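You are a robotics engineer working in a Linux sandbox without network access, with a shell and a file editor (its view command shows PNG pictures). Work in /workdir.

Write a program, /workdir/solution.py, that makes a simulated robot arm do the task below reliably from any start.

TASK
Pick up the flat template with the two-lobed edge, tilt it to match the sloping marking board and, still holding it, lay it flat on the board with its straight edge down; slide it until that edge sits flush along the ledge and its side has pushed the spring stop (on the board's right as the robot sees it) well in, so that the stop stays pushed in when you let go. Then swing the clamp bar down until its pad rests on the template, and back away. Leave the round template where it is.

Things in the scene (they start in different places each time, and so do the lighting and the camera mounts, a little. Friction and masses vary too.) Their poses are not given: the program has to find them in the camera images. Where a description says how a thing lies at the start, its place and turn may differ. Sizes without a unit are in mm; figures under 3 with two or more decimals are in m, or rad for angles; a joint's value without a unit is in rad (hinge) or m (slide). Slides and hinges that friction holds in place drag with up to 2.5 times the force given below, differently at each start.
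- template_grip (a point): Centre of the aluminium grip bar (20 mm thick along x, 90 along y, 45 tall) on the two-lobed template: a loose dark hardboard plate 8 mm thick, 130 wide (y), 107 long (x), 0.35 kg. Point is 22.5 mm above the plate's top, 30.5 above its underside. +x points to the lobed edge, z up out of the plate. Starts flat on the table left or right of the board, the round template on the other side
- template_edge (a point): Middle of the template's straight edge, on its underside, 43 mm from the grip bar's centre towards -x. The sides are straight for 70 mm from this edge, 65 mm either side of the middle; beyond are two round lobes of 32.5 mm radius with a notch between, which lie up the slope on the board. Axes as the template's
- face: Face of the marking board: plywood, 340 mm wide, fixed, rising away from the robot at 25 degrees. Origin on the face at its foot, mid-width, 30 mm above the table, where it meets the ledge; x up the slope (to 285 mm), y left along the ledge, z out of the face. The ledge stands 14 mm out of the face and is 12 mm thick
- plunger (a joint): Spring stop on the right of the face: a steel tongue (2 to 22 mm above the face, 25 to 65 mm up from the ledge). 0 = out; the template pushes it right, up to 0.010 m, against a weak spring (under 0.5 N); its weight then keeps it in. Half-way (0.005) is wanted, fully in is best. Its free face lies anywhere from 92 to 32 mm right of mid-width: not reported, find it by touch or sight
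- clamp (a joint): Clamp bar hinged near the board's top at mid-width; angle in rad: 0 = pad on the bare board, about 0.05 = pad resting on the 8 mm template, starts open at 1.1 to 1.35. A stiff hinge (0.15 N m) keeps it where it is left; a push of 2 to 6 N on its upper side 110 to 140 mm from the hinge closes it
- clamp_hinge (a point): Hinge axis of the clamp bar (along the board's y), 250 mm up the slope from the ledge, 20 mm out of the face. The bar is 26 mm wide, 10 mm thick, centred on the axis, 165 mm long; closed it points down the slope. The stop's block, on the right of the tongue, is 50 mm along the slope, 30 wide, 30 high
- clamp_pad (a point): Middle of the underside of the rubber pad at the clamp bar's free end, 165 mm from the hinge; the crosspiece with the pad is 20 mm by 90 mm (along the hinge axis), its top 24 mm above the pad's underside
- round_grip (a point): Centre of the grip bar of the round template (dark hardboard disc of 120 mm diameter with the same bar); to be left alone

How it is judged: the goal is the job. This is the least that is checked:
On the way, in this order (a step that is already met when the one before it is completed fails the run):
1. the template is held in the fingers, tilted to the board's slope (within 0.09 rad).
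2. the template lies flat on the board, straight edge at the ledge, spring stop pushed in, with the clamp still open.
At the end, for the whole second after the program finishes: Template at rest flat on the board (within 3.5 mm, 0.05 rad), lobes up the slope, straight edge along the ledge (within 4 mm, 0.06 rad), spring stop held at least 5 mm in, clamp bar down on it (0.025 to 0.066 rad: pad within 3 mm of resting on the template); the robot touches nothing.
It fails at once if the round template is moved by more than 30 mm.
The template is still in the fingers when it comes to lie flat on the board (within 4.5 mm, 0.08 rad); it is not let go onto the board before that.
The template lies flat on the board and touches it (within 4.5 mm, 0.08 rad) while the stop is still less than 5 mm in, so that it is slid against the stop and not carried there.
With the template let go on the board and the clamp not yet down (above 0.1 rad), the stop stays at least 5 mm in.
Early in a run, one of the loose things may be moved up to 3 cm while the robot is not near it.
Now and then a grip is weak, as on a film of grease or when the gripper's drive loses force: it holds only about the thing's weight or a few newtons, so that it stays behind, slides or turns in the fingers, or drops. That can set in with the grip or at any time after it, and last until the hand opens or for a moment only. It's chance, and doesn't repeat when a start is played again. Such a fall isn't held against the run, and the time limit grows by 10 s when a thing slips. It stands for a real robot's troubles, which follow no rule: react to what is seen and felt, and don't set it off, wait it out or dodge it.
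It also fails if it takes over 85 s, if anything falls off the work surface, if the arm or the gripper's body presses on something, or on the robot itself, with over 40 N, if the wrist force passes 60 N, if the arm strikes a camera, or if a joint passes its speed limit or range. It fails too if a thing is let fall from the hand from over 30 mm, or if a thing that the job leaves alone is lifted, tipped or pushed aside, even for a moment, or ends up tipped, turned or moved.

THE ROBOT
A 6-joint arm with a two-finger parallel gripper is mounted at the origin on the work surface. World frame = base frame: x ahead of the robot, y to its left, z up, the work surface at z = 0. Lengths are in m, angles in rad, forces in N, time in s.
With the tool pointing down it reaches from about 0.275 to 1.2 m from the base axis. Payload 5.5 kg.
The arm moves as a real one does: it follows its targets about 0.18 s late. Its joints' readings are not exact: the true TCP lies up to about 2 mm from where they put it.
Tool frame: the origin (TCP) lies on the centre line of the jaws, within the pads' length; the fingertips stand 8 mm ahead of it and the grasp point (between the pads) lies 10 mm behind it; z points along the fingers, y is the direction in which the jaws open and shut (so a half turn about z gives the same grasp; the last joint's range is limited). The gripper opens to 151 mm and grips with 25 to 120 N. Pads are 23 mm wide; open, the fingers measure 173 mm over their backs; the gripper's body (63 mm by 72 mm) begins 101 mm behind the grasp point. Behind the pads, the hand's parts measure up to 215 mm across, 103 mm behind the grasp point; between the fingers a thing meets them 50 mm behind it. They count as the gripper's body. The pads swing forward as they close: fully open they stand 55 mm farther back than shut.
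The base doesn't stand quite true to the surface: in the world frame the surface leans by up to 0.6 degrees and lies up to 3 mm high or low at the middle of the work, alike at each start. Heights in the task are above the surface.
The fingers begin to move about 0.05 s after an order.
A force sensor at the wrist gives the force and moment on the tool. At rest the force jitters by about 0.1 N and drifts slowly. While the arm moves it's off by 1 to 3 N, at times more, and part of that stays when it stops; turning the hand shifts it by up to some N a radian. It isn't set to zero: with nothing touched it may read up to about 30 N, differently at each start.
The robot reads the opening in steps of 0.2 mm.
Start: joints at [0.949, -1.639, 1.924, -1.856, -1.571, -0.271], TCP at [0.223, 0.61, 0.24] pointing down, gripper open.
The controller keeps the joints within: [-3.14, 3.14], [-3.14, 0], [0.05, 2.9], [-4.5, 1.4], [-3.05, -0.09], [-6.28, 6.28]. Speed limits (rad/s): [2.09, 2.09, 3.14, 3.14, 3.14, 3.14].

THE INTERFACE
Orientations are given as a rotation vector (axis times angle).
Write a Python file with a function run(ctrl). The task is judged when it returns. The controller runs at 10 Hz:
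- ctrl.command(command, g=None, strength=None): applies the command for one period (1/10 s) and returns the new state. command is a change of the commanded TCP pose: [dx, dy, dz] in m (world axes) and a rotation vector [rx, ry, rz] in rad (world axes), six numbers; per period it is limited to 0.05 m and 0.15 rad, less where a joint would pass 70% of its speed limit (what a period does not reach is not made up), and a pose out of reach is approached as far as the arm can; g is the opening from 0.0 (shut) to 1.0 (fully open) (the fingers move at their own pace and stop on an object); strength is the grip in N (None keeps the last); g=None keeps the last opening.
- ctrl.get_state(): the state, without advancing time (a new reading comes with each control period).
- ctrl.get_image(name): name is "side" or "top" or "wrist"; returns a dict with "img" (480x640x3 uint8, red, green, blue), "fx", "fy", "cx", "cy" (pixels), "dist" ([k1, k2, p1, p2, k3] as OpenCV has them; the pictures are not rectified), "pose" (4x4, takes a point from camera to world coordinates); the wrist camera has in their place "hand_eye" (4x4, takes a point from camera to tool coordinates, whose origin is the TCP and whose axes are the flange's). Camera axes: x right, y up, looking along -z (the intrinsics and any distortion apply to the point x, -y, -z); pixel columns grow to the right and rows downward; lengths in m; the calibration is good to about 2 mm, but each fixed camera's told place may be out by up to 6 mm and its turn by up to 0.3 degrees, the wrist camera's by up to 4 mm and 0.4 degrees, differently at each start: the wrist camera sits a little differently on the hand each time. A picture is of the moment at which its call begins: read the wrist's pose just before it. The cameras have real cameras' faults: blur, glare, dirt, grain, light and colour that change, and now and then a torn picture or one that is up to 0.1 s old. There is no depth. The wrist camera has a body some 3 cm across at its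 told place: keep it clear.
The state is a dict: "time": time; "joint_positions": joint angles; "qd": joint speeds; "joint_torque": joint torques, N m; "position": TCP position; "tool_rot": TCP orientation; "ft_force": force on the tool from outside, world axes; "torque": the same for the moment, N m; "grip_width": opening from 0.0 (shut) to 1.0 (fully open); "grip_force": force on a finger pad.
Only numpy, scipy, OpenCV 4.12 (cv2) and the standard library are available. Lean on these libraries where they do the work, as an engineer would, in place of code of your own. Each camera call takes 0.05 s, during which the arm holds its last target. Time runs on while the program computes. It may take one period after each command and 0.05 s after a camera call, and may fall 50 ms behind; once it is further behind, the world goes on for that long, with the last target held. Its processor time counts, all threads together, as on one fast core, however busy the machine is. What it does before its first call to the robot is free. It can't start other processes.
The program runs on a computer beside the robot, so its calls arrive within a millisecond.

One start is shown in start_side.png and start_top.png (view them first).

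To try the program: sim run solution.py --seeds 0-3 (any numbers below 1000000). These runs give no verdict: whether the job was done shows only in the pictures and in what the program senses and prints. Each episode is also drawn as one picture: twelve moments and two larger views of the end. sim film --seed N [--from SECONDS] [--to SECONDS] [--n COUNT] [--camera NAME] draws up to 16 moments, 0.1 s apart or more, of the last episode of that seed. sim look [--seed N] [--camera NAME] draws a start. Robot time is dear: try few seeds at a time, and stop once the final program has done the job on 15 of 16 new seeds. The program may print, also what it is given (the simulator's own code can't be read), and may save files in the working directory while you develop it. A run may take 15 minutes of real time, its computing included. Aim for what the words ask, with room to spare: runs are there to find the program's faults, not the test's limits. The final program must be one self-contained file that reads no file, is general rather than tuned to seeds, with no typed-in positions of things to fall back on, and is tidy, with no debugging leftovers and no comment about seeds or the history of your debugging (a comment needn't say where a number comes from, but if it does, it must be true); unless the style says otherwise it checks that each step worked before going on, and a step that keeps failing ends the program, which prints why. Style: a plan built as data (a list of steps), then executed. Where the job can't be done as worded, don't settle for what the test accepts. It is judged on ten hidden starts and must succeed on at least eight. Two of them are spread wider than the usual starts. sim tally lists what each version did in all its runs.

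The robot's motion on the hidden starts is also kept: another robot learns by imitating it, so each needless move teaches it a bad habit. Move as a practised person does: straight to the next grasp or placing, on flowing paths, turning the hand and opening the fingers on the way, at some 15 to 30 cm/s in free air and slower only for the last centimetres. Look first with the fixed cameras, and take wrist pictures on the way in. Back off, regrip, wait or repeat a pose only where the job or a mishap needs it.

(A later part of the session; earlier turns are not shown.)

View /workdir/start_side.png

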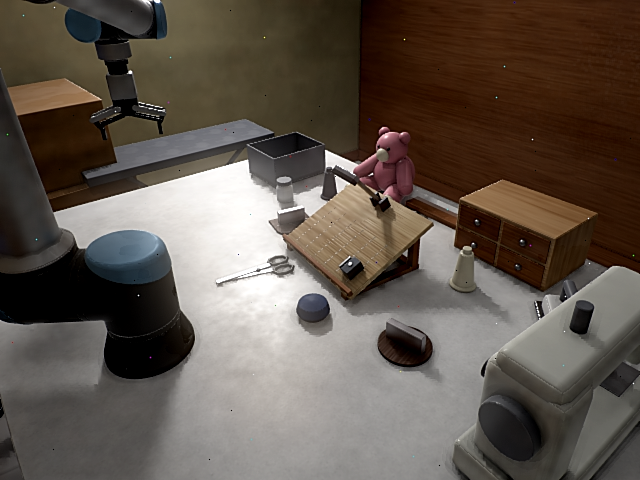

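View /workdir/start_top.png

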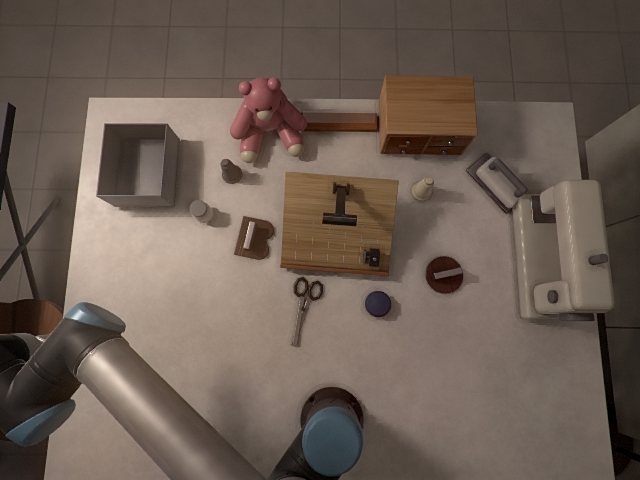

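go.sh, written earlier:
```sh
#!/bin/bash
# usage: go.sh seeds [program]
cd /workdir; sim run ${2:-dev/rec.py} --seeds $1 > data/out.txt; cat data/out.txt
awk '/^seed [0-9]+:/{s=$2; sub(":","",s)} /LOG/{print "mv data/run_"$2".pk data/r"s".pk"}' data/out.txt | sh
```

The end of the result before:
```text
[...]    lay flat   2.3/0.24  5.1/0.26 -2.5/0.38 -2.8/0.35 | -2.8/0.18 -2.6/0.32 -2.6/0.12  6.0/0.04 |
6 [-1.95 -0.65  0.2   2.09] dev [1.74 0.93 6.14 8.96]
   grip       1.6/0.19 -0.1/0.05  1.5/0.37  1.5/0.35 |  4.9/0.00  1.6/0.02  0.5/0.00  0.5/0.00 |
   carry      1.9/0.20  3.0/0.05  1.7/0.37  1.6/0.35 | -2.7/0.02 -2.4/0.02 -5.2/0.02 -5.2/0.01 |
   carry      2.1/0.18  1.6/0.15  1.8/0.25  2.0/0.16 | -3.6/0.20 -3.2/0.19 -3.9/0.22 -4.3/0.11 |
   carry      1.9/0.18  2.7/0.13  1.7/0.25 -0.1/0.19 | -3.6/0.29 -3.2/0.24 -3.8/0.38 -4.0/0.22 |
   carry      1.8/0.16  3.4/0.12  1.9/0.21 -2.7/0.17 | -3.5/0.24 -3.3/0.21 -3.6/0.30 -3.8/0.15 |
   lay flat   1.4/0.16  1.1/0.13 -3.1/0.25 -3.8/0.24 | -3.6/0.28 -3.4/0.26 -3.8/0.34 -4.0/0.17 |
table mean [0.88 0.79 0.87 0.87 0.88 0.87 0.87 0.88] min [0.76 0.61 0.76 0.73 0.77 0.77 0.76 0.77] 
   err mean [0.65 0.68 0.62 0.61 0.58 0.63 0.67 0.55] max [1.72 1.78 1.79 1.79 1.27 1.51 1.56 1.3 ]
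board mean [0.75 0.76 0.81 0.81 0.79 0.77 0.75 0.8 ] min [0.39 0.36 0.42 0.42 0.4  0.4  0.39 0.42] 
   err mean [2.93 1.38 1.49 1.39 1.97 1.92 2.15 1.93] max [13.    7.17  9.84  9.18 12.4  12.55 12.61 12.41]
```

```bash
cd /workdir; python3 dev/an.py 4 -v -a | grep " cmd " | awk 'NR>48 && (NR<70 || NR%8==0)' | head -36; cat > dev/t9.py <<'E'
import sys; sys.path.insert(0,'dev')
from show import *
ims=[]
for sd,idx in ((4,(4,6,7,8,9)),(6,(4,6,7,8,9))):
    L=pickle.load(open(f'data/r{sd}.pk','rb'))
    row=[]
    for i in idx:
        im=mk(L['shots'][i]).im[135:375,235:435].copy(); im=cv2.resize(im,None,fx=2,fy=2,interpolation=cv2.INTER_CUBIC)
        for y in (32,130,410): cv2.line(im,(0,y),(170,y),(0,255,0))
        row.append(im)
    ims.append(np.hstack(row))
cv2.imwrite('pics/m0.png',np.vstack(ims))
E
python3 dev/t9.py
```

View /workdir/pics/m0.png

```text
  5.6 carry          cmd [  3.6 -19.3  -1. ] pos [ 41.4  78.7 120.2] F [ 0.9 -0.5 -0.7] w 18.1 gf 60
  5.7 carry          cmd [  2.7 -14.6  -7. ] pos [ 45.   59.4 118.8] F [ 0.8 -1.2  1.3] w 18.1 gf 60
  5.8 carry          cmd [  1.5  -8.2 -15.2] pos [ 48.2  42.7 114.3] F [ 0.7 -1.4  1.5] w 18.1 gf 60
  6.0 carry          cmd [ -1.1  -9.9 -21.5] pos [ 50.8  26.7 100.5] F [-0.5 -0.3  1. ] w 18.1 gf 60
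  6.1 carry          cmd [-0.6 -3.1 -1.6] pos [51.  18.7 87.6] F [-0.  -0.6 -2.5] w 18.1 gf 60
  6.2 carry          cmd [ -0.2  -1.4 -15.2] pos [50.3 13.  77.8] F [-0.8 -1.  -0.6] w 18.1 gf 60
  6.3 carry          cmd [-0.1  1.8  0.3] pos [49.6  9.1 64.1] F [-0.7 -1.9 -1.7] w 18.1 gf 60
  6.4 carry          cmd [-0.1  1.4  8.1] pos [49.1  9.  60.9] F [ 0.  -0.8 -2.1] w 18.1 gf 60
  6.5 carry          cmd [-0.   0.6  3.2] pos [49.  10.  63.3] F [-0.2  0.1 -1.1] w 18.1 gf 60
  6.6 carry          cmd [-0.   0.2  1.3] pos [49.1 10.9 66.9] F [-0.3  0.1 -0.1] w 18.9 gf 39
  6.7 carry          cmd [-0.   0.1 -4.3] pos [49.3 11.4 69. ] F [-0.3 -0.3  1.2] w 19.1 gf 29
  6.8 carry          cmd [-0.  -0.  -3.9] pos [49.3 11.7 68.1] F [-0.7  0.1 -0.3] w 17.4 gf 66
  7.0 carry          cmd [-0.1  0.3 -0. ] pos [49.2 11.8 64.6] F [-0.  -0.7 -0.6] w 17.4 gf 66
  7.1 carry          cmd [-0.1  0.1  1.6] pos [49.1 11.9 63.6] F [-0.2 -0.3 -0.6] w 17.4 gf 66
  7.2 carry          cmd [-0.   0.1  0.6] pos [48.9 12.1 63.9] F [-0.1 -0.2 -0.6] w 17.4 gf 66
  7.3 carry          cmd [-0.   0.  -2.4] pos [49.  12.2 64.4] F [0. 0. 0.] w 17.4 gf 66
  7.4 lay flat       cmd [-0.  -0.  -0.3] pos [49.  12.3 63.7] F [-0.1 -0.  -0.6] w 17.4 gf 66
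  7.5 lay flat       cmd [-0.  -0.  -0.3] pos [48.9 12.3 63. ] F [-0.2  0.1 -0.6] w 17.4 gf 66
  7.6 lay flat       cmd [-0.  -0.  -0.3] pos [48.9 12.3 62.5] F [-0.3 -0.  -0.7] w 17.4 gf 66
  7.7 lay flat       cmd [-0.  -0.  -0.3] pos [49.  12.3 62.1] F [-0.2  0.  -0.4] w 17.4 gf 66
  7.8 lay flat       cmd [-0.  -0.  -0.3] pos [49.  12.3 61.8] F [-0.2 -0.2 -1.1] w 17.4 gf 66
  8.1 lay flat       cmd [-0.  -0.  -0.3] pos [49.  12.3 60.9] F [-0.2  0.  -0.9] w 17.4 gf 66
  8.9 lay flat       cmd [-0.  -0.  -0.3] pos [49.  12.3 58.5] F [-0.3 -0.5 -0.7] w 17.4 gf 66
  9.7 lay flat       cmd [-0.  -0.  -0.3] pos [48.9 12.3 56.1] F [ 0.1 -0.4 -0.3] w 17.4 gf 66
 10.5 lay flat       cmd [-0.  -0.  -0.3] pos [48.9 12.3 53.7] F [-0.5 -0.3 -0.3] w 17.4 gf 66
 11.3 lay flat       cmd [-0.  -0.  -0.3] pos [49.  12.3 51.3] F [-0.3 -0.1 -0.1] w 17.4 gf 66
 12.1 lay flat       cmd [-0.  -0.  -0.3] pos [49.  12.3 48.9] F [-0.4 -0.1 -0.6] w 17.4 gf 66
 12.9 lay flat       cmd [-0.  -0.  -0.3] pos [49.  12.3 46.5] F [-0.3 -0.  -0.5] w 17.4 gf 66
 13.7 lay flat       cmd [-0.  -0.  -0.3] pos [48.9 12.3 44.1] F [-0.2 -0.2 -0.2] w 17.4 gf 66
 14.5 lay flat       cmd [-0.  -0.  -0.3] pos [48.9 12.3 41.7] F [-0.2 -0.3 -0.3] w 17.4 gf 66
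 15.3 lay flat       cmd [-0.  -0.  -0.3] pos [49.  12.3 39.3] F [-0.1 -0.5 -0.6] w 17.4 gf 66
 16.1 slide to ledge cmd [-2. -0. -0.] pos [47.8 12.2 37.8] F [ 0.6 -0.3  2.5] w 17.4 gf 67
 16.9 push stop      cmd [ 0.1 -3.  -0. ] pos [42.2  8.1 37.8] F [2.5 0.8 1.5] w 17.4 gf 66
 17.7 push stop      cmd [-0.  -1.2 -0. ] pos [42.1 -8.1 37.7] F [2.1 1.8 2.2] w 17.4 gf 67
 18.5 let go         cmd [0. 0. 0.] pos [41.9 -9.4 37.6] F [ 1.7 -0.3  2.6] w 23.8 gf 0
 19.4 close clamp    cmd [11.5  0.  24.7] pos [ 53.4 -10.1 114.7] F [0.5 0.1 3. ] w 23.6 gf 0
```

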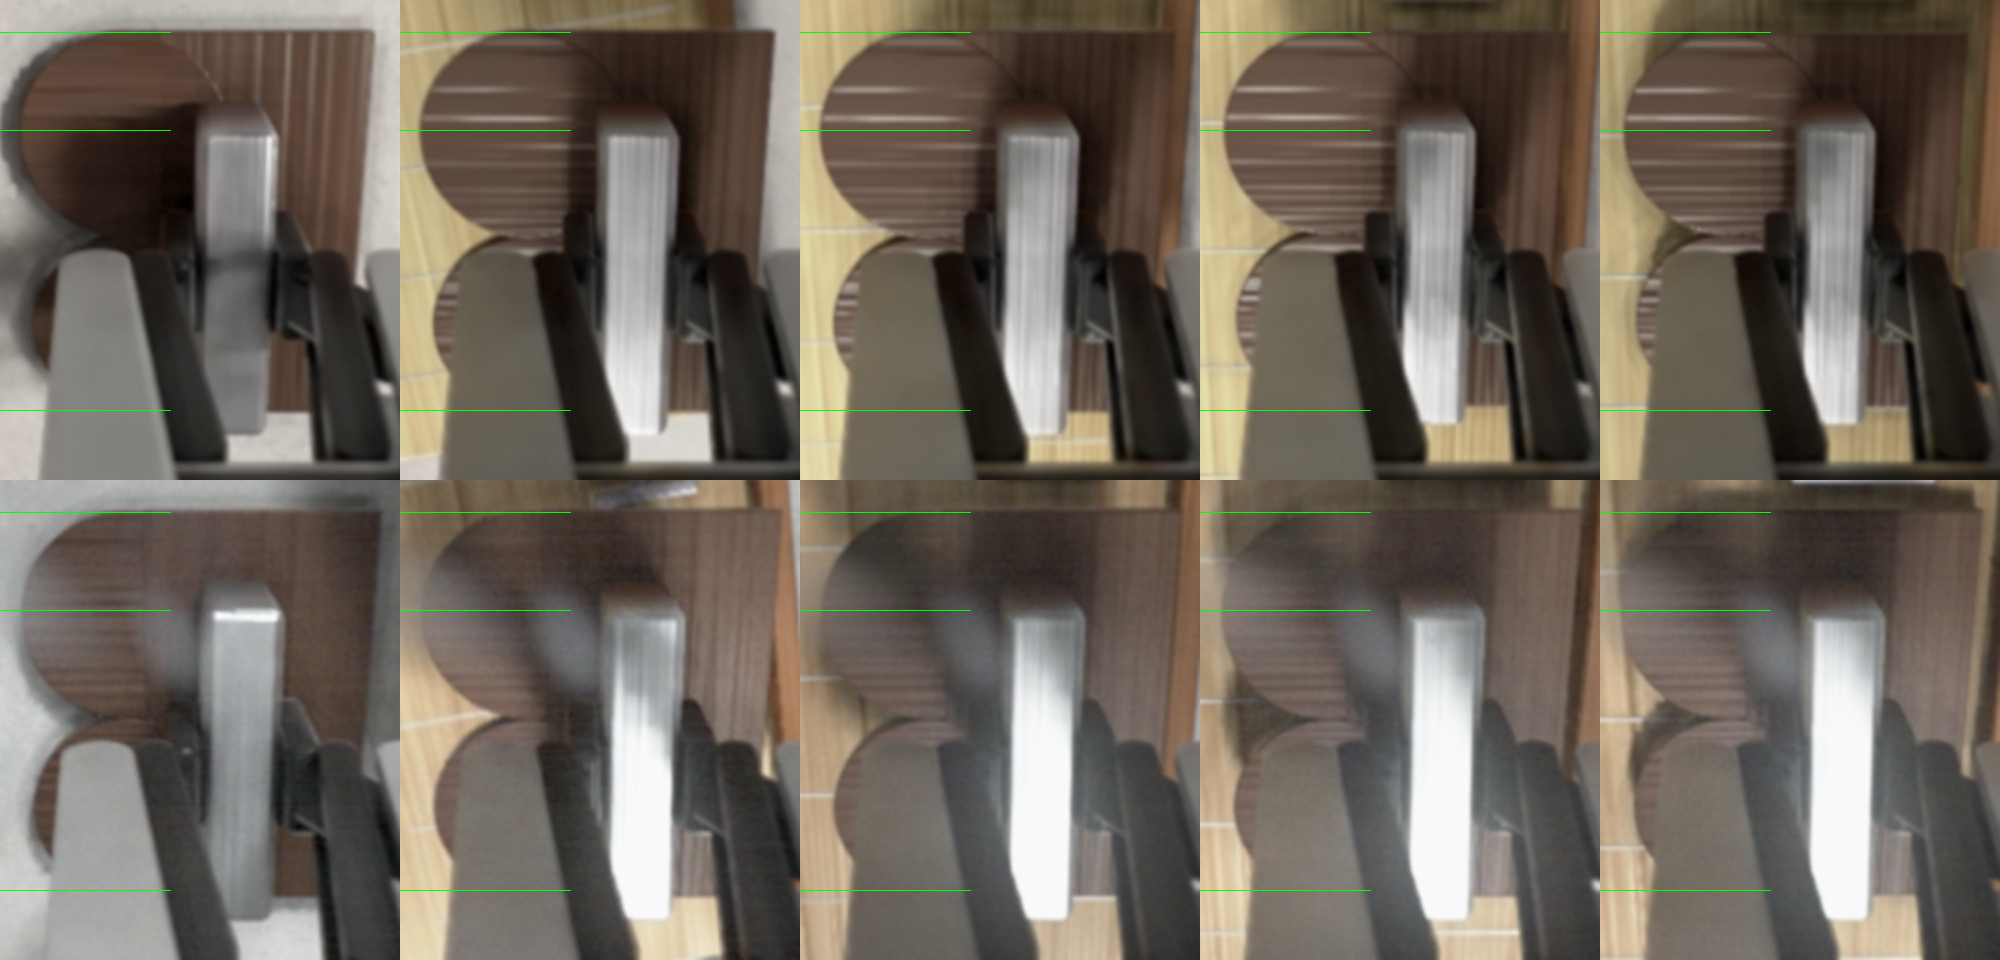

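```bash
cd /workdir; PYTHONPATH=dev python3 - <<'E'
import ed
from ed import *
rep("HARDBOARD_ON_WOOD = np.float32([2, -4, 2])      # blind to shadows\n","HARDBOARD_NEAR = np.float32([2, -4, 1.6])       # more by hue, as shadows mislead from close by\n")
ed.s=ed.s.replace("HARDBOARD_ON_WOOD","HARDBOARD_NEAR")
between("def find_template(","def find_template_on_board",'''def find_template(view, plane, extent, yaws=ALL_YAWS, colour=HARDBOARD, count=4):
    """Search a part of a plane for the template lying on it."""
    def place(*parameters):
        return plane @ level(*parameters)
    outlines = [(PLATE.xy @ R, PLATE.normal @ R) for R in (level(0, 0, -yaw)[:2, :2] for yaw in yaws)]
    peaks = view.sweep(plane @ pose(6 * MM * Z), extent, outlines, colour, 4 * MM, count)
    if view.tool is None:
        return best_of(view.fit(PLATE, colour, place, (x, y, yaws[k]), (3, 2, 2)) for x, y, k in peaks)
    # From close by the template's size also tells how far away it is.
    return best_of(view.fit(PLATE, colour, place, (x, y, yaws[k], 0), (9, 5, 3))
                   for x, y, k in peaks for colour in (HARDBOARD, HARDBOARD_NEAR))


def find_template_near(view, guess):
    return find_template(view, guess, (-0.13, 0.13, -0.13, 0.13), np.linspace(-0.36, 0.36, 7), count=2)


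def find_template_gripped(view):
    """The template in the fingers that have just closed on it."""
    def place(*parameters):
        return view.tool @ inv(GRASP) @ level(*parameters)
    match = best_of(view.fit(PLATE, colour, place, (x, 0, 0, 0), (5, 3, 2))
                    for x in (-3 * MM, 0, 3 * MM) for colour in (HARDBOARD, HARDBOARD_NEAR))
    return match if match.score > 0.65 else Match(0, place(0, 0, 0))


''')
between("def find_template_in_hand","# ------------",'''def find_template_in_hand(view, held):
    """The gripped template. That it has slid or turned between the pads needs clear evidence."""
    def place(y, z, roll=0):
        return view.tool @ held @ pose((0, y, z + 35 * MM), roll * X) @ pose(-35 * MM * Z)

    def search(starts):
        starts = sorted(starts, key=lambda start: -view.score(PLATE, place(*start), HARDBOARD_NEAR, slack=3))
        return best_of(view.fit(PLATE, HARDBOARD_NEAR, place, start, (9, 5, 3)) for start in starts[:2])

    match = Match(view.score(PLATE, place(0, 0), HARDBOARD_NEAR), place(0, 0))
    if match.score > 0.85:
        return match
    slides = list(product(np.array([0, -10, 10]) * MM, np.arange(0, -30, -7) * MM))
    slid = search(slides)
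    risen = (inv(match.pose) @ slid.pose)[2, 3] > 1.5 * MM
    if slid.score > max(match.score + 0.1, 0.6) and not risen:
        match = slid
    if max(match.score, slid.score) < CONVINCING:
        turned = search((y, z, roll) for y, z in slides[::2] for roll in (-0.4, -0.15, 0.15, 0.4))
        if turned.score > max(slid.score + 0.2, 0.75):
            match = turned
    return match


''')
between("        view = arm.look(\"wrist\")\n        expected = view.tool @ inv(GRASP)","        self.depth_error = (GRASP","""        view = arm.look("wrist")
        self.held = inv(view.tool) @ find_template_gripped(view).pose
""")
rep("+ 6 * MM * self.slipped","+ 2.5 * MM * self.slipped")
rep("view.fit(PLATE, HARDBOARD, lambda *p: m.pose @ pose(p[:3], p[3:]), np.zeros(6), (14, 9, 5, 3))\n                    for m in matches.values())","view.fit(PLATE, colour, lambda *p: m.pose @ pose(p[:3], p[3:]), np.zeros(6), (14, 9, 5, 3))\n                    for m in matches.values() for colour in (HARDBOARD, HARDBOARD_NEAR))")
save()
E
sed -i "s/'find_template_on_board'):/'find_template_on_board','find_template_gripped'):/" dev/rec.py
sed -i "s/FACE if 'board' in n else/FACE if n.endswith('_board') and 'templ' not in n else/" dev/show.py
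cat > dev/t10.py <<'E'
import sys,time; sys.path.insert(0,'dev')
from show import *
np.set_printoptions(precision=1,suppress=True,linewidth=220)
for sd in sys.argv[1:]:
    L=pickle.load(open(f'data/r{sd}.pk','rb')); j=L['marks'][-1][3]; out=sd
    for k,s in enumerate(L['shots']):
        if s[3] not in('grip','carry','lay flat','let go'): continue
        v=mk(s); t=time.time()
        if s[3]=='let go':
            m=find_template_on_board(v,v.tool@held); face=j['board']@pose((inv(j['board'])@m.pose)[2,3]*Z); b=find_block(v,face,j['block']+np.arange(-9,10,3)*MM); T=inv(b.pose)@m.pose
            out+='  LET %.2f %.2f x %.1f y %.1f yaw %.3f'%(m.score,b.score,T[0,3]*1e3-43,T[1,3]*1e3-73.5,yaw_of(T)); continue
        m=find_template_gripped(v) if s[3]=='grip' else find_template_in_hand(v,held)
        held=inv(v.tool)@m.pose; T=GRASP@held
        out+=' |%.2f %4.1f %4.1f %.2f %dms'%(m.score,T[1,3]*1e3,T[2,3]*1e3,rotvec_of(T)[0],(time.time()-t)*1e3)
    print(out)
E
python3 dev/t10.py 0 1 2 3 4 5 6; python3 dev/t7.py 0 5
```

```text
0 |0.92 -0.2  0.0 -0.00 13ms |0.90 -0.2  0.0 0.00 0ms |0.75 -0.2  0.0 -0.00 13ms |0.62 -0.2  0.0 -0.00 33ms |0.81 -0.2  0.0 -0.00 12ms |0.82 -0.2  0.0 -0.00 12ms
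1 |0.94 -0.3  1.4 0.00 13ms |0.93 -0.3  1.4 -0.00 0ms |0.91 -0.3  1.4 0.00 0ms |0.92 -0.3  1.4 0.00 0ms |0.92 -0.3  1.4 -0.00 0ms |0.91 -0.3  1.4 -0.00 0ms  LET 0.81 0.81 x -0.2 y -0.0 yaw -0.002
2 |0.93 -0.0 -2.9 0.00 13ms |0.88 -0.0 -2.9 0.00 0ms |0.91 -0.0 -2.9 -0.00 0ms |0.89 -0.0 -2.9 0.00 0ms |0.86 -0.0 -2.9 0.00 0ms |0.85 -0.0 -2.9 0.00 0ms
3 |0.93 -0.1 -0.5 -0.00 13ms |0.91 -0.1 -0.5 -0.00 0ms |0.89 -0.1 -0.5 -0.00 0ms |0.90 -0.1 -0.5 -0.00 0ms |0.65 -0.1 -0.5 -0.00 13ms |0.82 -0.1 -0.5 -0.00 13ms
4 |0.84 -0.3 -0.6 0.00 13ms |0.83 -0.3 -0.6 0.00 12ms |0.74 -0.3 -0.6 0.00 12ms |0.64 -0.3 -0.6 0.00 34ms |0.71  1.0 -9.2 -0.00 12ms |0.79  1.0 -9.2 -0.00 12ms  LET 0.82 0.68 x -0.4 y 0.4 yaw -0.005
5 |0.87  0.3 -3.4 0.00 12ms |0.88  0.3 -3.4 0.00 0ms |0.91  0.3 -3.4 -0.00 0ms |0.89  0.3 -3.4 0.00 0ms |0.86  0.3 -3.4 0.00 0ms |0.90  0.3 -3.4 0.00 0ms  LET 0.82 0.92 x -0.6 y -0.7 yaw 0.001
6 |0.92 -0.3  1.6 0.00 12ms |0.79 -0.3  1.6 -0.00 12ms |0.68 -0.3  1.6 -0.00 33ms |0.60 -0.3  1.6 -0.00 33ms |0.50 -0.3  1.6 -0.00 33ms |0.70 -0.3  1.6 -0.00 12ms  LET 0.58 0.82 x -2.0 y 2.7 yaw -0.000
[(0, 0, 0), (0, -2, 0), (0, -3, 0), (0, -5, 0), (0, -12, 0), (0, -22, 0), (4, 0, 0), (15, -5, 0), (0, 0, 0.06), (0, -3, -0.1), (5, -10, 0.25), (-8, -15, -0.35)]
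0 | 0.0 -0.0   0| 0.0  2.0   0| 0.1 -0.4   0| 0.1 -0.4   0| 0.1 -0.4   0| 0.1 -0.4   0| 0.1 -0.4   0| 0.1 -0.4   0|-0.2 -1.2  -6| 0.2  2.1  10| 0.0 -1.0  -2| 0.0 -1.0  -2
0 | 0.0  0.0   0| 0.0  2.0   0| 0.0  3.0   0|-0.3  0.0   0|-0.3  0.0   0|-0.3  0.1   0|-0.3  0.0   0|-0.3  0.0   0|-0.6  0.2  -6|-0.1  2.7  10|-0.4  0.0  -3|-1.1  9.6  35
0 | 0.0 -0.0   0| 0.1 -2.1   0| 0.1 -2.4   0| 0.1 -2.2   0| 0.1 -2.2   0| 0.1 -2.2   0| 0.1 -2.6   0| 0.1 -2.6   0|-2.1  0.1  -6| 0.3 -0.4  10|-11.0 12.0 -25|14.4 19.0  35
0 | 0.0  0.0   0|-0.3 -0.4   0|-0.3 -0.2   0|-0.3 -0.2   0|-0.3 -0.2   0|-0.3 -0.4   0|-0.3 -0.4   0|-0.3 -0.5   0|-0.5 -0.3  -6|-0.1  2.9  10|-0.3 -0.5  -2|-0.3 -0.5  -2
0 | 0.0  0.0   0|-0.3  0.2   0|-0.3  0.1   0|-0.3  0.2   0|-0.3  0.2   0|-0.3  0.2   0|-0.3  0.1   0|-0.3  0.1   0|-0.5 -0.8  -6|-0.2  2.9  10|-0.3 -0.5  -2|-0.3 -0.5  -2
5 | 0.0  0.0   0| 0.0  2.0   0|-0.1  0.1   0|-0.1  0.1   0|-0.1  0.1   0|-0.1  0.1   0|-0.1  0.1   0|-0.1  0.1   0|-0.4 -0.4  -6| 0.1  3.7  10|-0.1  0.1  -1|-0.1  0.1  -1
5 | 0.0 -0.0   0| 0.2 -0.6   0| 0.2 -0.6   0| 0.2 -0.6   0| 0.2 -0.6   0| 0.2 -0.6   0| 0.2 -0.6   0| 0.2 -0.6   0|-0.0 -1.5  -6| 0.4  2.1  10| 0.2 -0.7  -1| 0.2 -0.7  -1
5 |-0.0 -0.0   0| 0.0  2.0   0| 0.0  0.3   0| 0.0  0.3   0| 0.0  0.3   0| 0.0  0.3   0| 0.0  0.3   0| 0.0  0.3   0|-0.3 -0.0  -6| 0.2  3.1  10|-0.0  0.1  -2|-0.0  0.1  -2
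5 | 0.0  0.0   0|-0.3  0.2   0|-0.3  0.1   0|-0.3  0.1   0|-0.3  0.1   0|-0.3  0.1   0|-0.3  0.1   0|-0.3  0.2   0|-0.5 -0.9  -6|-0.1  3.2  10|-0.3  0.1  -1|-0.3  0.1  -1
5 | 0.0 -0.0   0|-0.0  2.0   0|-0.2  0.2   0|-0.2  0.2   0|-0.2  0.2   0|-0.2  0.2   0|-0.2  0.2   0|-0.2  0.2   0|-0.5 -0.6  -6|-0.1  2.9  10|-0.3  0.2  -1|-0.3  0.2  -1
```

```bash
cd /workdir; PYTHONPATH=dev python3 - <<'E'
from ed import *
rep("GRIP_STRENGTH = 60\n","FIRM_GRIP, LIGHT_GRIP = 60, 25\n")
rep("turn], g, GRIP_STRENGTH)","turn], g, self.strength)")
rep("        self.opening_wanted = None\n","        self.opening_wanted = None\n        self.strength = FIRM_GRIP\n")
rep("> GRIP_STRENGTH / 2","> FIRM_GRIP / 2")
rep("TOUCH_LEDGE =","PRESS_FLAT = Touch(2, 0.003, 13)\nTOUCH_LEDGE =")
rep('''        touched = arm.feel(self.board, TOUCH_FACE, self.zero, gap, max(gap, 5 * MM))
''','''        if self.slipped:        # it may hang askew, and will right itself on the face if held lightly
            arm.strength = LIGHT_GRIP
        touched = arm.feel(self.board, PRESS_FLAT if self.slipped else TOUCH_FACE, self.zero, gap, max(gap, 5 * MM))
        arm.strength = FIRM_GRIP
''')
rep("""            self.require_grip()
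            if not lift_checked""","""            self.require_grip()
            self.slipped |= arm.state["grip_force"] < 0.7 * FIRM_GRIP
            if not lift_checked""")
rep("""        template = find_template_on_board(view, view.tool @ self.held)
        face = self.board @ pose(self.on_board(template.pose)[2, 3] * Z)
""","""        face = self.board @ pose(self.on_board(view.tool @ self.held)[2, 3] * Z)    # as high as it seems
        template = find_template_on_board(view, face @ self.on_board(self.template))
""")
rep("if min(template.score, block.score) < PLAUSIBLE:","if template.score < 0.65 or block.score < PLAUSIBLE:")
save()
E
cat > dev/fault.py <<'E'
"""dev only: loosens the fingers once, to exercise the recovery"""
import sys; sys.path.insert(0,'/workdir/dev')
import rec, numpy as np
def make(mode):
    st={'n':0,'on':False}
    def hook(r,cmd,g,s):
        job=rec.J[0]; name=rec.CUR[0]
        if not st['on'] and job.board is not None:
            p=job.on_board(job.arm.tool)[:3,3]; z=job.arm.tool[2,3]
            st['on']={'stay':name=='carry','early':name=='carry' and z>.10,'edge':name=='carry' and abs(p[1])<.17,
                      'board':name=='carry' and abs(p[1])<.06 and p[2]<.10,'slide':name=='push stop','slide2':name=='push stop'}[mode]
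            if st['on']: print('FAULT',mode,r.st['time'])
        if st['on'] and st['n']<{'stay':7,'slide':40,'slide2':4}.get(mode,4):
            st['n']+=1
            if g>0.2: st['n']=99
            else: g=21.5/151
        return cmd,g,s
    return lambda ctrl: rec.run(ctrl,hook)
E
for m in stay early edge board slide slide2; do printf "import sys; sys.path.insert(0,'/workdir/dev')\nimport fault\nrun=fault.make('$m')\n" > dev/f_$m.py; done
dev/go.sh 7 dev/f_stay.py; dev/go.sh 8 dev/f_early.py; dev/go.sh 9 dev/f_board.py; dev/go.sh 10 dev/f_slide.py; python3 dev/an.py 7 8 9 10 | grep -vE "refine|find_block|survey  "
```

```text
seed 7: ran (22.82 s, 0.37 s of it while the program computed)
  peaks (forces smoothed over 0.04 s; joint_speed as a share of its limit): {'wrist_N': 13.24, 'joint_speed': 0.59}
  printed:
    FAULT stay 3.4667
    'carry' failed: the template slips as it is lifted.
    'carry' failed: the template slips as it is lifted.
    Done: the template is seated and clamped.
    LOG 226769_19761
seed 7 drawn, picture: /workdir/pics/film_24_7.png
1 run
seed 8: ran (25.63 s, 0.38 s of it while the program computed)
  peaks (forces smoothed over 0.04 s; joint_speed as a share of its limit): {'wrist_N': 17.98, 'joint_speed': 0.63}
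  printed:
    'carry' failed: the template slips as it is lifted.
    FAULT early 8.5333
    'carry' failed: the template is not in the fingers.
    Done: the template is seated and clamped.
    LOG 226800_21441
seed 8 drawn, picture: /workdir/pics/film_25_8.png
1 run
seed 9: ran (22.63 s, 0.38 s of it while the program computed)
  peaks (forces smoothed over 0.04 s; joint_speed as a share of its limit): {'wrist_N': 24.24, 'joint_speed': 0.63}
  printed:
    FAULT board 7.7333
    'carry' failed: the hand met something on its way.
    Done: the template is seated and clamped.
    LOG 226823_23227
seed 9 drawn, picture: /workdir/pics/film_26_9.png
1 run
seed 10: ran (27.31 s, 0.36 s of it while the program computed)
  peaks (forces smoothed over 0.04 s; joint_speed as a share of its limit): {'wrist_N': 36.99, 'joint_speed': 0.59}
  printed:
    'carry' failed: the template slips as it is lifted.
    FAULT slide 11.9083
    'push stop' failed: the template gives way in the fingers.
    Done: the template is seated and clamped.
    LOG 226856_24678
seed 10 drawn, picture: /workdir/pics/film_27_10.png
1 run
== seed 7 survey 0.0, reach 3.2, grip 3.5, carry 3.9, put down 4.5, find the template again 4.5, reach 5.3, grip 5.6, carry 6.0, put down 6.7, find the template again 6.7, reach 7.4, grip 7.7, carry 11.7, lay flat 13.7, slide to ledge 14.5, push stop 16.1, let go 16.3, close clamp 20.4, back away 21.5,
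board [484.7  46.1  30. ] yaw -0.039 block -57.4 clamp 1.08
    2.0 reach       wrist find_template          0.95 [540.4 400.6   1.1] [    0.      0.  -2729.9] (13 ms)
    2.3 reach       wrist find_template          0.95 [539.5 400.6   3.8] [    0.      0.  -2728.9] (11 ms)
    2.5 reach       wrist find_template          0.95 [539.2 400.4   3.7] [    0.      0.  -2731.1] (12 ms)
    3.5 grip        wrist find_template_gripped  0.92 [ 25.  355.9 -41.6] [ -583.9   133.7 -2635.1] (11 ms)
    3.9 carry       wrist find_template_in_hand  0.84 [  0.7  -0.2 -14. ] [-0.   0.   0.7] (15 ms)
    4.2 put down    wrist find_template_in_hand  0.82 [  0.7  -0.  -39.8] [0.  0.  0.7] (12 ms)
    4.5 find the template again wrist find_template          0.95 [539.1 400.5   3.2] [    0.     0. -2728.] (11 ms)
    5.6 grip        wrist find_template_gripped  0.92 [ 25.  356.1 -41. ] [ -583.5   134.4 -2632.5] (11 ms)
    6.0 carry       wrist find_template_in_hand  0.90 [  0.7  -0.2 -14. ] [0.  0.  0.4] (12 ms)
    6.7 find the template again wrist find_template          0.95 [538.2 400.1   3.1] [    0.      0.  -2724.3] (11 ms)
    7.7 grip        wrist find_template_gripped  0.92 [ 24.2 355.7 -40.7] [ -582.7   135.2 -2629.5] (15 ms)
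    8.2 carry       wrist find_template_in_hand  0.91 [ 0.7 -0.1  2.9] [ 0.   0.  -0.3] (0 ms)
   10.7 carry       wrist find_template_in_hand  0.83 [ 0.7 -0.1  2.9] [ 0.  -0.  -0.3] (11 ms)
   11.1 carry       wrist find_template_in_hand  0.75 [ 0.7 -0.1  2.9] [ 0.  -0.  -0.3] (11 ms)
   11.4 carry       wrist find_template_in_hand  0.85 [ 0.7 -0.1  2.9] [ 0.  -0.  -0.3] (0 ms)
   13.7 lay flat    wrist find_template_in_hand  0.86 [ 0.7 -0.1  2.9] [ 0.  -0.  -0.3] (0 ms)
   16.3 let go      wrist find_template_on_board 0.74 [40.9 15.7  3.5] [ 0.  -0.   7.7] (11 ms)
  held [ 0.7 -0.   2.2] [ 0.  -0.   0.7]
  held [ 0.7 -0.2  2.9] [ 0.  -0.   0.4]
  held [ 0.7 -0.1  2.9] [-0.   0.  -0.3]
  @ lay flat [ 8.5 19.   0.5] Fmax [ 3.4  0.3 13.4]
  @ slide to ledge [-0.3 19.   0.9] Fmax [7.7 1.6 1.3]
  @ push stop [-0.3 -0.9  0.7] Fmax [4.  3.9 3.7]
  @ close clamp [122.4   0.   44. ] Fmax [ 2.2  1.5 18. ]
== seed 8 survey 0.0, reach 5.3, grip 5.6, carry 6.0, put down 6.7, find the template again 6.7, reach 7.4, grip 7.7, carry 9.1, put down 9.7, find the template again 9.7, reach 11.6, grip 11.9, carry 14.9, lay flat 15.9, slide to ledge 16.8, push stop 18.4, let go 18.6, close clamp 23.2, back away 24.3,
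board [455.4  16.4  30. ] yaw 0.065 block -86.0 clamp 1.27
    4.1 reach       wrist find_template          0.98 [ 434.3 -363.4   -3.2] [   0.    0. 1287.] (16 ms)
    4.5 reach       wrist find_template          0.97 [ 433.8 -362.9   -2.4] [   0.     0.  1286.7] (15 ms)
    4.6 reach       wrist find_template          0.98 [ 433.8 -362.7   -2.2] [   0.     0.  1286.9] (11 ms)
    5.6 grip        wrist find_template_gripped  0.94 [ -55.1 -376.5   -9.1] [ 266.   380.7 1199.8] (12 ms)
    6.0 carry       wrist find_template_in_hand  0.94 [  0.6  -0.  -19.9] [ 0.  -0.  -1.3] (12 ms)
    6.7 find the template again wrist find_template          0.97 [ 433.8 -362.6   -1.7] [   0.     0.  1285.4] (11 ms)
    7.7 grip        wrist find_template_gripped  0.94 [ -55.1 -376.3   -9.1] [ 265.6  380.8 1198.3] (15 ms)
    8.2 carry       wrist find_template_in_hand  0.94 [ 0.6  0.1 -2. ] [ 0.  -0.  -1.5] (0 ms)
    9.7 find the template again wrist find_template          0.96 [ 435.2 -320.5   -0.6] [   0.     0.  1005.4] (15 ms)
   10.5 reach       wrist find_template          0.97 [ 434.3 -320.1   -2.5] [   0.    0. 1006.] (16 ms)
   10.8 reach       wrist find_template          0.97 [ 433.6 -319.7   -2.5] [   0.     0.  1005.1] (15 ms)
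   11.0 reach       wrist find_template          0.97 [ 433.6 -319.6   -2.2] [   0.     0.  1006.4] (15 ms)
   11.9 grip        wrist find_template_gripped  0.93 [ -52.4 -333.5  -10.1] [204.6 403.8 922.9] (12 ms)
   12.4 carry       wrist find_template_in_hand  0.93 [ 0.7 -0.1 -1.8] [-0.   0.  -2.8] (0 ms)
   14.0 carry       wrist find_template_in_hand  0.84 [ 0.7 -0.1 -1.8] [-0.   0.  -2.8] (12 ms)
   14.3 carry       wrist find_template_in_hand  0.90 [ 0.7 -0.1 -1.8] [ 0.   0.  -2.8] (0 ms)
   14.6 carry       wrist find_template_in_hand  0.89 [ 0.7 -0.1 -1.8] [ 0.   0.  -2.8] (0 ms)
   15.9 lay flat    wrist find_template_in_hand  0.90 [ 0.7 -0.1 -1.8] [ 0.   0.  -2.8] (4 ms)
   18.6 let go      wrist find_template_on_board 0.82 [ 42.2 -12.8   1.8] [ 0.  -0.  -1.5] (11 ms)
  held [ 0.6  0.  -2.1] [ 0.   0.  -1.3]
  held [ 0.6  0.1 -2. ] [-0.   0.  -1.5]
  held [ 0.7 -0.1 -1.8] [-0.   0.  -2.8]
  @ lay flat [ 8.5 19.1  3.4] Fmax [ 2.8  1.6 13. ]
  @ slide to ledge [-0.7 18.8  4.1] Fmax [13.3  3.   2.7]
  @ push stop [-0.2 -0.5  3.6] Fmax [3.  3.5 4.3]
  @ close clamp [122.4  -0.   43.6] Fmax [ 2.6  3.  23.2]
== seed 9 survey 0.0, reach 5.1, grip 5.4, carry 8.9, carry 10.7, lay flat 12.6, slide to ledge 13.5, push stop 15.1, let go 15.3, close clamp 20.2, back away 21.3,
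board [453.8   7.2  30. ] yaw 0.063 block -54.3 clamp 1.34
    3.9 reach       wrist find_template          0.94 [ 560.5 -240.    -3.4] [    0.      0.  -1363.9] (12 ms)
    4.2 reach       wrist find_template          0.96 [ 559.2 -240.1   -1.7] [    0.      0.  -1362.4] (15 ms)
    4.4 reach       wrist find_template          0.97 [ 558.7 -240.3   -0.5] [    0.      0.  -1362.8] (11 ms)
    5.4 grip        wrist find_template_gripped  0.93 [  68.  -251.1  -65.2] [ -311.    359.2 -1401.9] (11 ms)
    5.8 carry       wrist find_template_in_hand  0.90 [-2.7  0.4 -1.1] [ 0.  -0.  -0.5] (0 ms)
    7.6 carry       wrist find_template_in_hand  0.90 [-2.7  0.4 -1.1] [-0.   0.  -0.5] (0 ms)
    7.9 carry       wrist find_template_in_hand  0.44 [-2.7  0.4 -1.1] [-0.   0.  -0.5] (32 ms)
    8.3 carry       wrist find_template_in_hand  0.56 [-2.7  0.4 -1.1] [-0.   0.  -0.5] (31 ms)
    9.7 carry       wrist find_template_in_hand  0.71 [-2.7  0.9 -9.7] [-0.   0.  -0.5] (11 ms)
   10.1 carry       wrist find_template_in_hand  0.58 [-2.7  0.9 -9.7] [-0.  -0.  -0.5] (36 ms)
   10.4 carry       wrist find_template_in_hand  0.64 [-2.7  0.9 -9.7] [-0.   0.  -0.5] (35 ms)
   12.6 lay flat    wrist find_template_in_hand  0.86 [-2.7  0.9 -9.7] [-0.   0.  -0.5] (0 ms)
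   15.3 let go      wrist find_template_on_board 0.67 [42.  19.1  3.3] [ 0.   0.  -4.2] (12 ms)
  held [-2.7  0.4 -1.1] [ 0.  -0.  -0.5]
  @ lay flat [ 9.3 18.9  3.7] Fmax [ 4.9  1.  18. ]
  @ slide to ledge [-1.3 19.   4.3] Fmax [6.5 2.3 2.6]
  @ push stop [-1.2 -0.7  4.5] Fmax [5.3 3.2 2.9]
  @ close clamp [122.6  -0.   42.7] Fmax [ 1.5  3.3 21.8]
== seed 10 survey 0.0, reach 3.7, grip 4.0, carry 4.4, put down 5.1, find the template again 5.1, reach 5.8, grip 6.1, carry 9.2, lay flat 11.0, slide to ledge 11.9, push stop 13.8, put down 14.3, find the template again 14.3, reach 15.0, grip 15.3, carry 15.7, lay flat 17.9, slide to ledge 18.8, push stop 20.4, let go 20.6, close clamp 24.9, back away 26.0,
board [507.6  13.2  30. ] yaw -0.059 block -99.6 clamp 1.15
    2.5 reach       wrist find_template          0.92 [451.3 348.7  -1.1] [  0.    0.  306.4] (15 ms)
    2.8 reach       wrist find_template          0.91 [451.5 348.1  -0.6] [  0.    0.  304.8] (15 ms)
    3.0 reach       wrist find_template          0.92 [451.3 348.2  -1.2] [  0.    0.  306.5] (15 ms)
    4.0 grip        wrist find_template_gripped  0.86 [-80.1 332.6   3.1] [ 79.3 431.5 357.9] (16 ms)
    4.4 carry       wrist find_template_in_hand  0.85 [  2.5   0.9 -18.8] [-0. -0. -2.] (16 ms)
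    5.1 find the template again wrist find_template          0.88 [454.1 349.6  -1. ] [  0.    0.  305.3] (15 ms)
    6.1 grip        wrist find_template_gripped  0.86 [-77.6 333.8   1.9] [ 78.8 431.7 355.8] (16 ms)
    6.6 carry       wrist find_template_in_hand  0.85 [ 2.5  0.4 -1.6] [ 0.  0. -3.] (0 ms)
    8.1 carry       wrist find_template_in_hand  0.89 [ 2.5  0.4 -1.6] [-0. -0. -3.] (4 ms)
    8.5 carry       wrist find_template_in_hand  0.78 [ 2.5  0.4 -1.6] [-0.  0. -3.] (11 ms)
    8.9 carry       wrist find_template_in_hand  0.88 [ 2.5  0.4 -1.6] [-0.  0. -3.] (0 ms)
   11.0 lay flat    wrist find_template_in_hand  0.85 [ 2.5  0.4 -1.6] [-0.  0. -3.] (0 ms)
   14.3 find the template again wrist find_template_on_board 0.76 [44.  -6.  -1.6] [ -0.1  -0.  -55.3] (16 ms)
   15.3 grip        wrist find_template_gripped  0.87 [46.  -7.5 -0.2] [ -0.1   0.3 -42.6] (11 ms)
   15.4 carry       wrist find_template_in_hand  0.87 [ 2.4 -1.  -0.2] [-0.   0.  11.8] (4 ms)
   17.9 lay flat    wrist find_template_in_hand  0.87 [ 2.4 -1.  -0.2] [-0.   0.  11.8] (0 ms)
   20.6 let go      wrist find_template_on_board 0.82 [ 41.4 -26.3   0.2] [-0.   0.   0.9] (15 ms)
  held [ 2.5  0.7 -1.7] [-0.  0. -2.]
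  held [ 2.5  0.4 -1.6] [-0.  0. -3.]
  held [ 2.4 -1.  -0.2] [-0.   0.  11.8]
  @ lay flat [ 8.6 19.1  1.3] Fmax [13.1  4.  35.9]
  @ slide to ledge [-1.1 18.9  1.9] Fmax [8.1 0.6 2.9]
  @ push stop [ -1.8 -11.    1.4] Fmax [2.5 0.6 3. ]
  @ lay flat [ 8.9 19.   0.2] Fmax [13.   2.9 39. ]
  @ slide to ledge [-1.2 19.   0.7] Fmax [8.3 2.1 1.1]
  @ push stop [-1.  -0.8  0.4] Fmax [2.4 3.2 3.7]
  @ close clamp [122.7   0.   44.3] Fmax [ 0.7  2.1 24.8]
```

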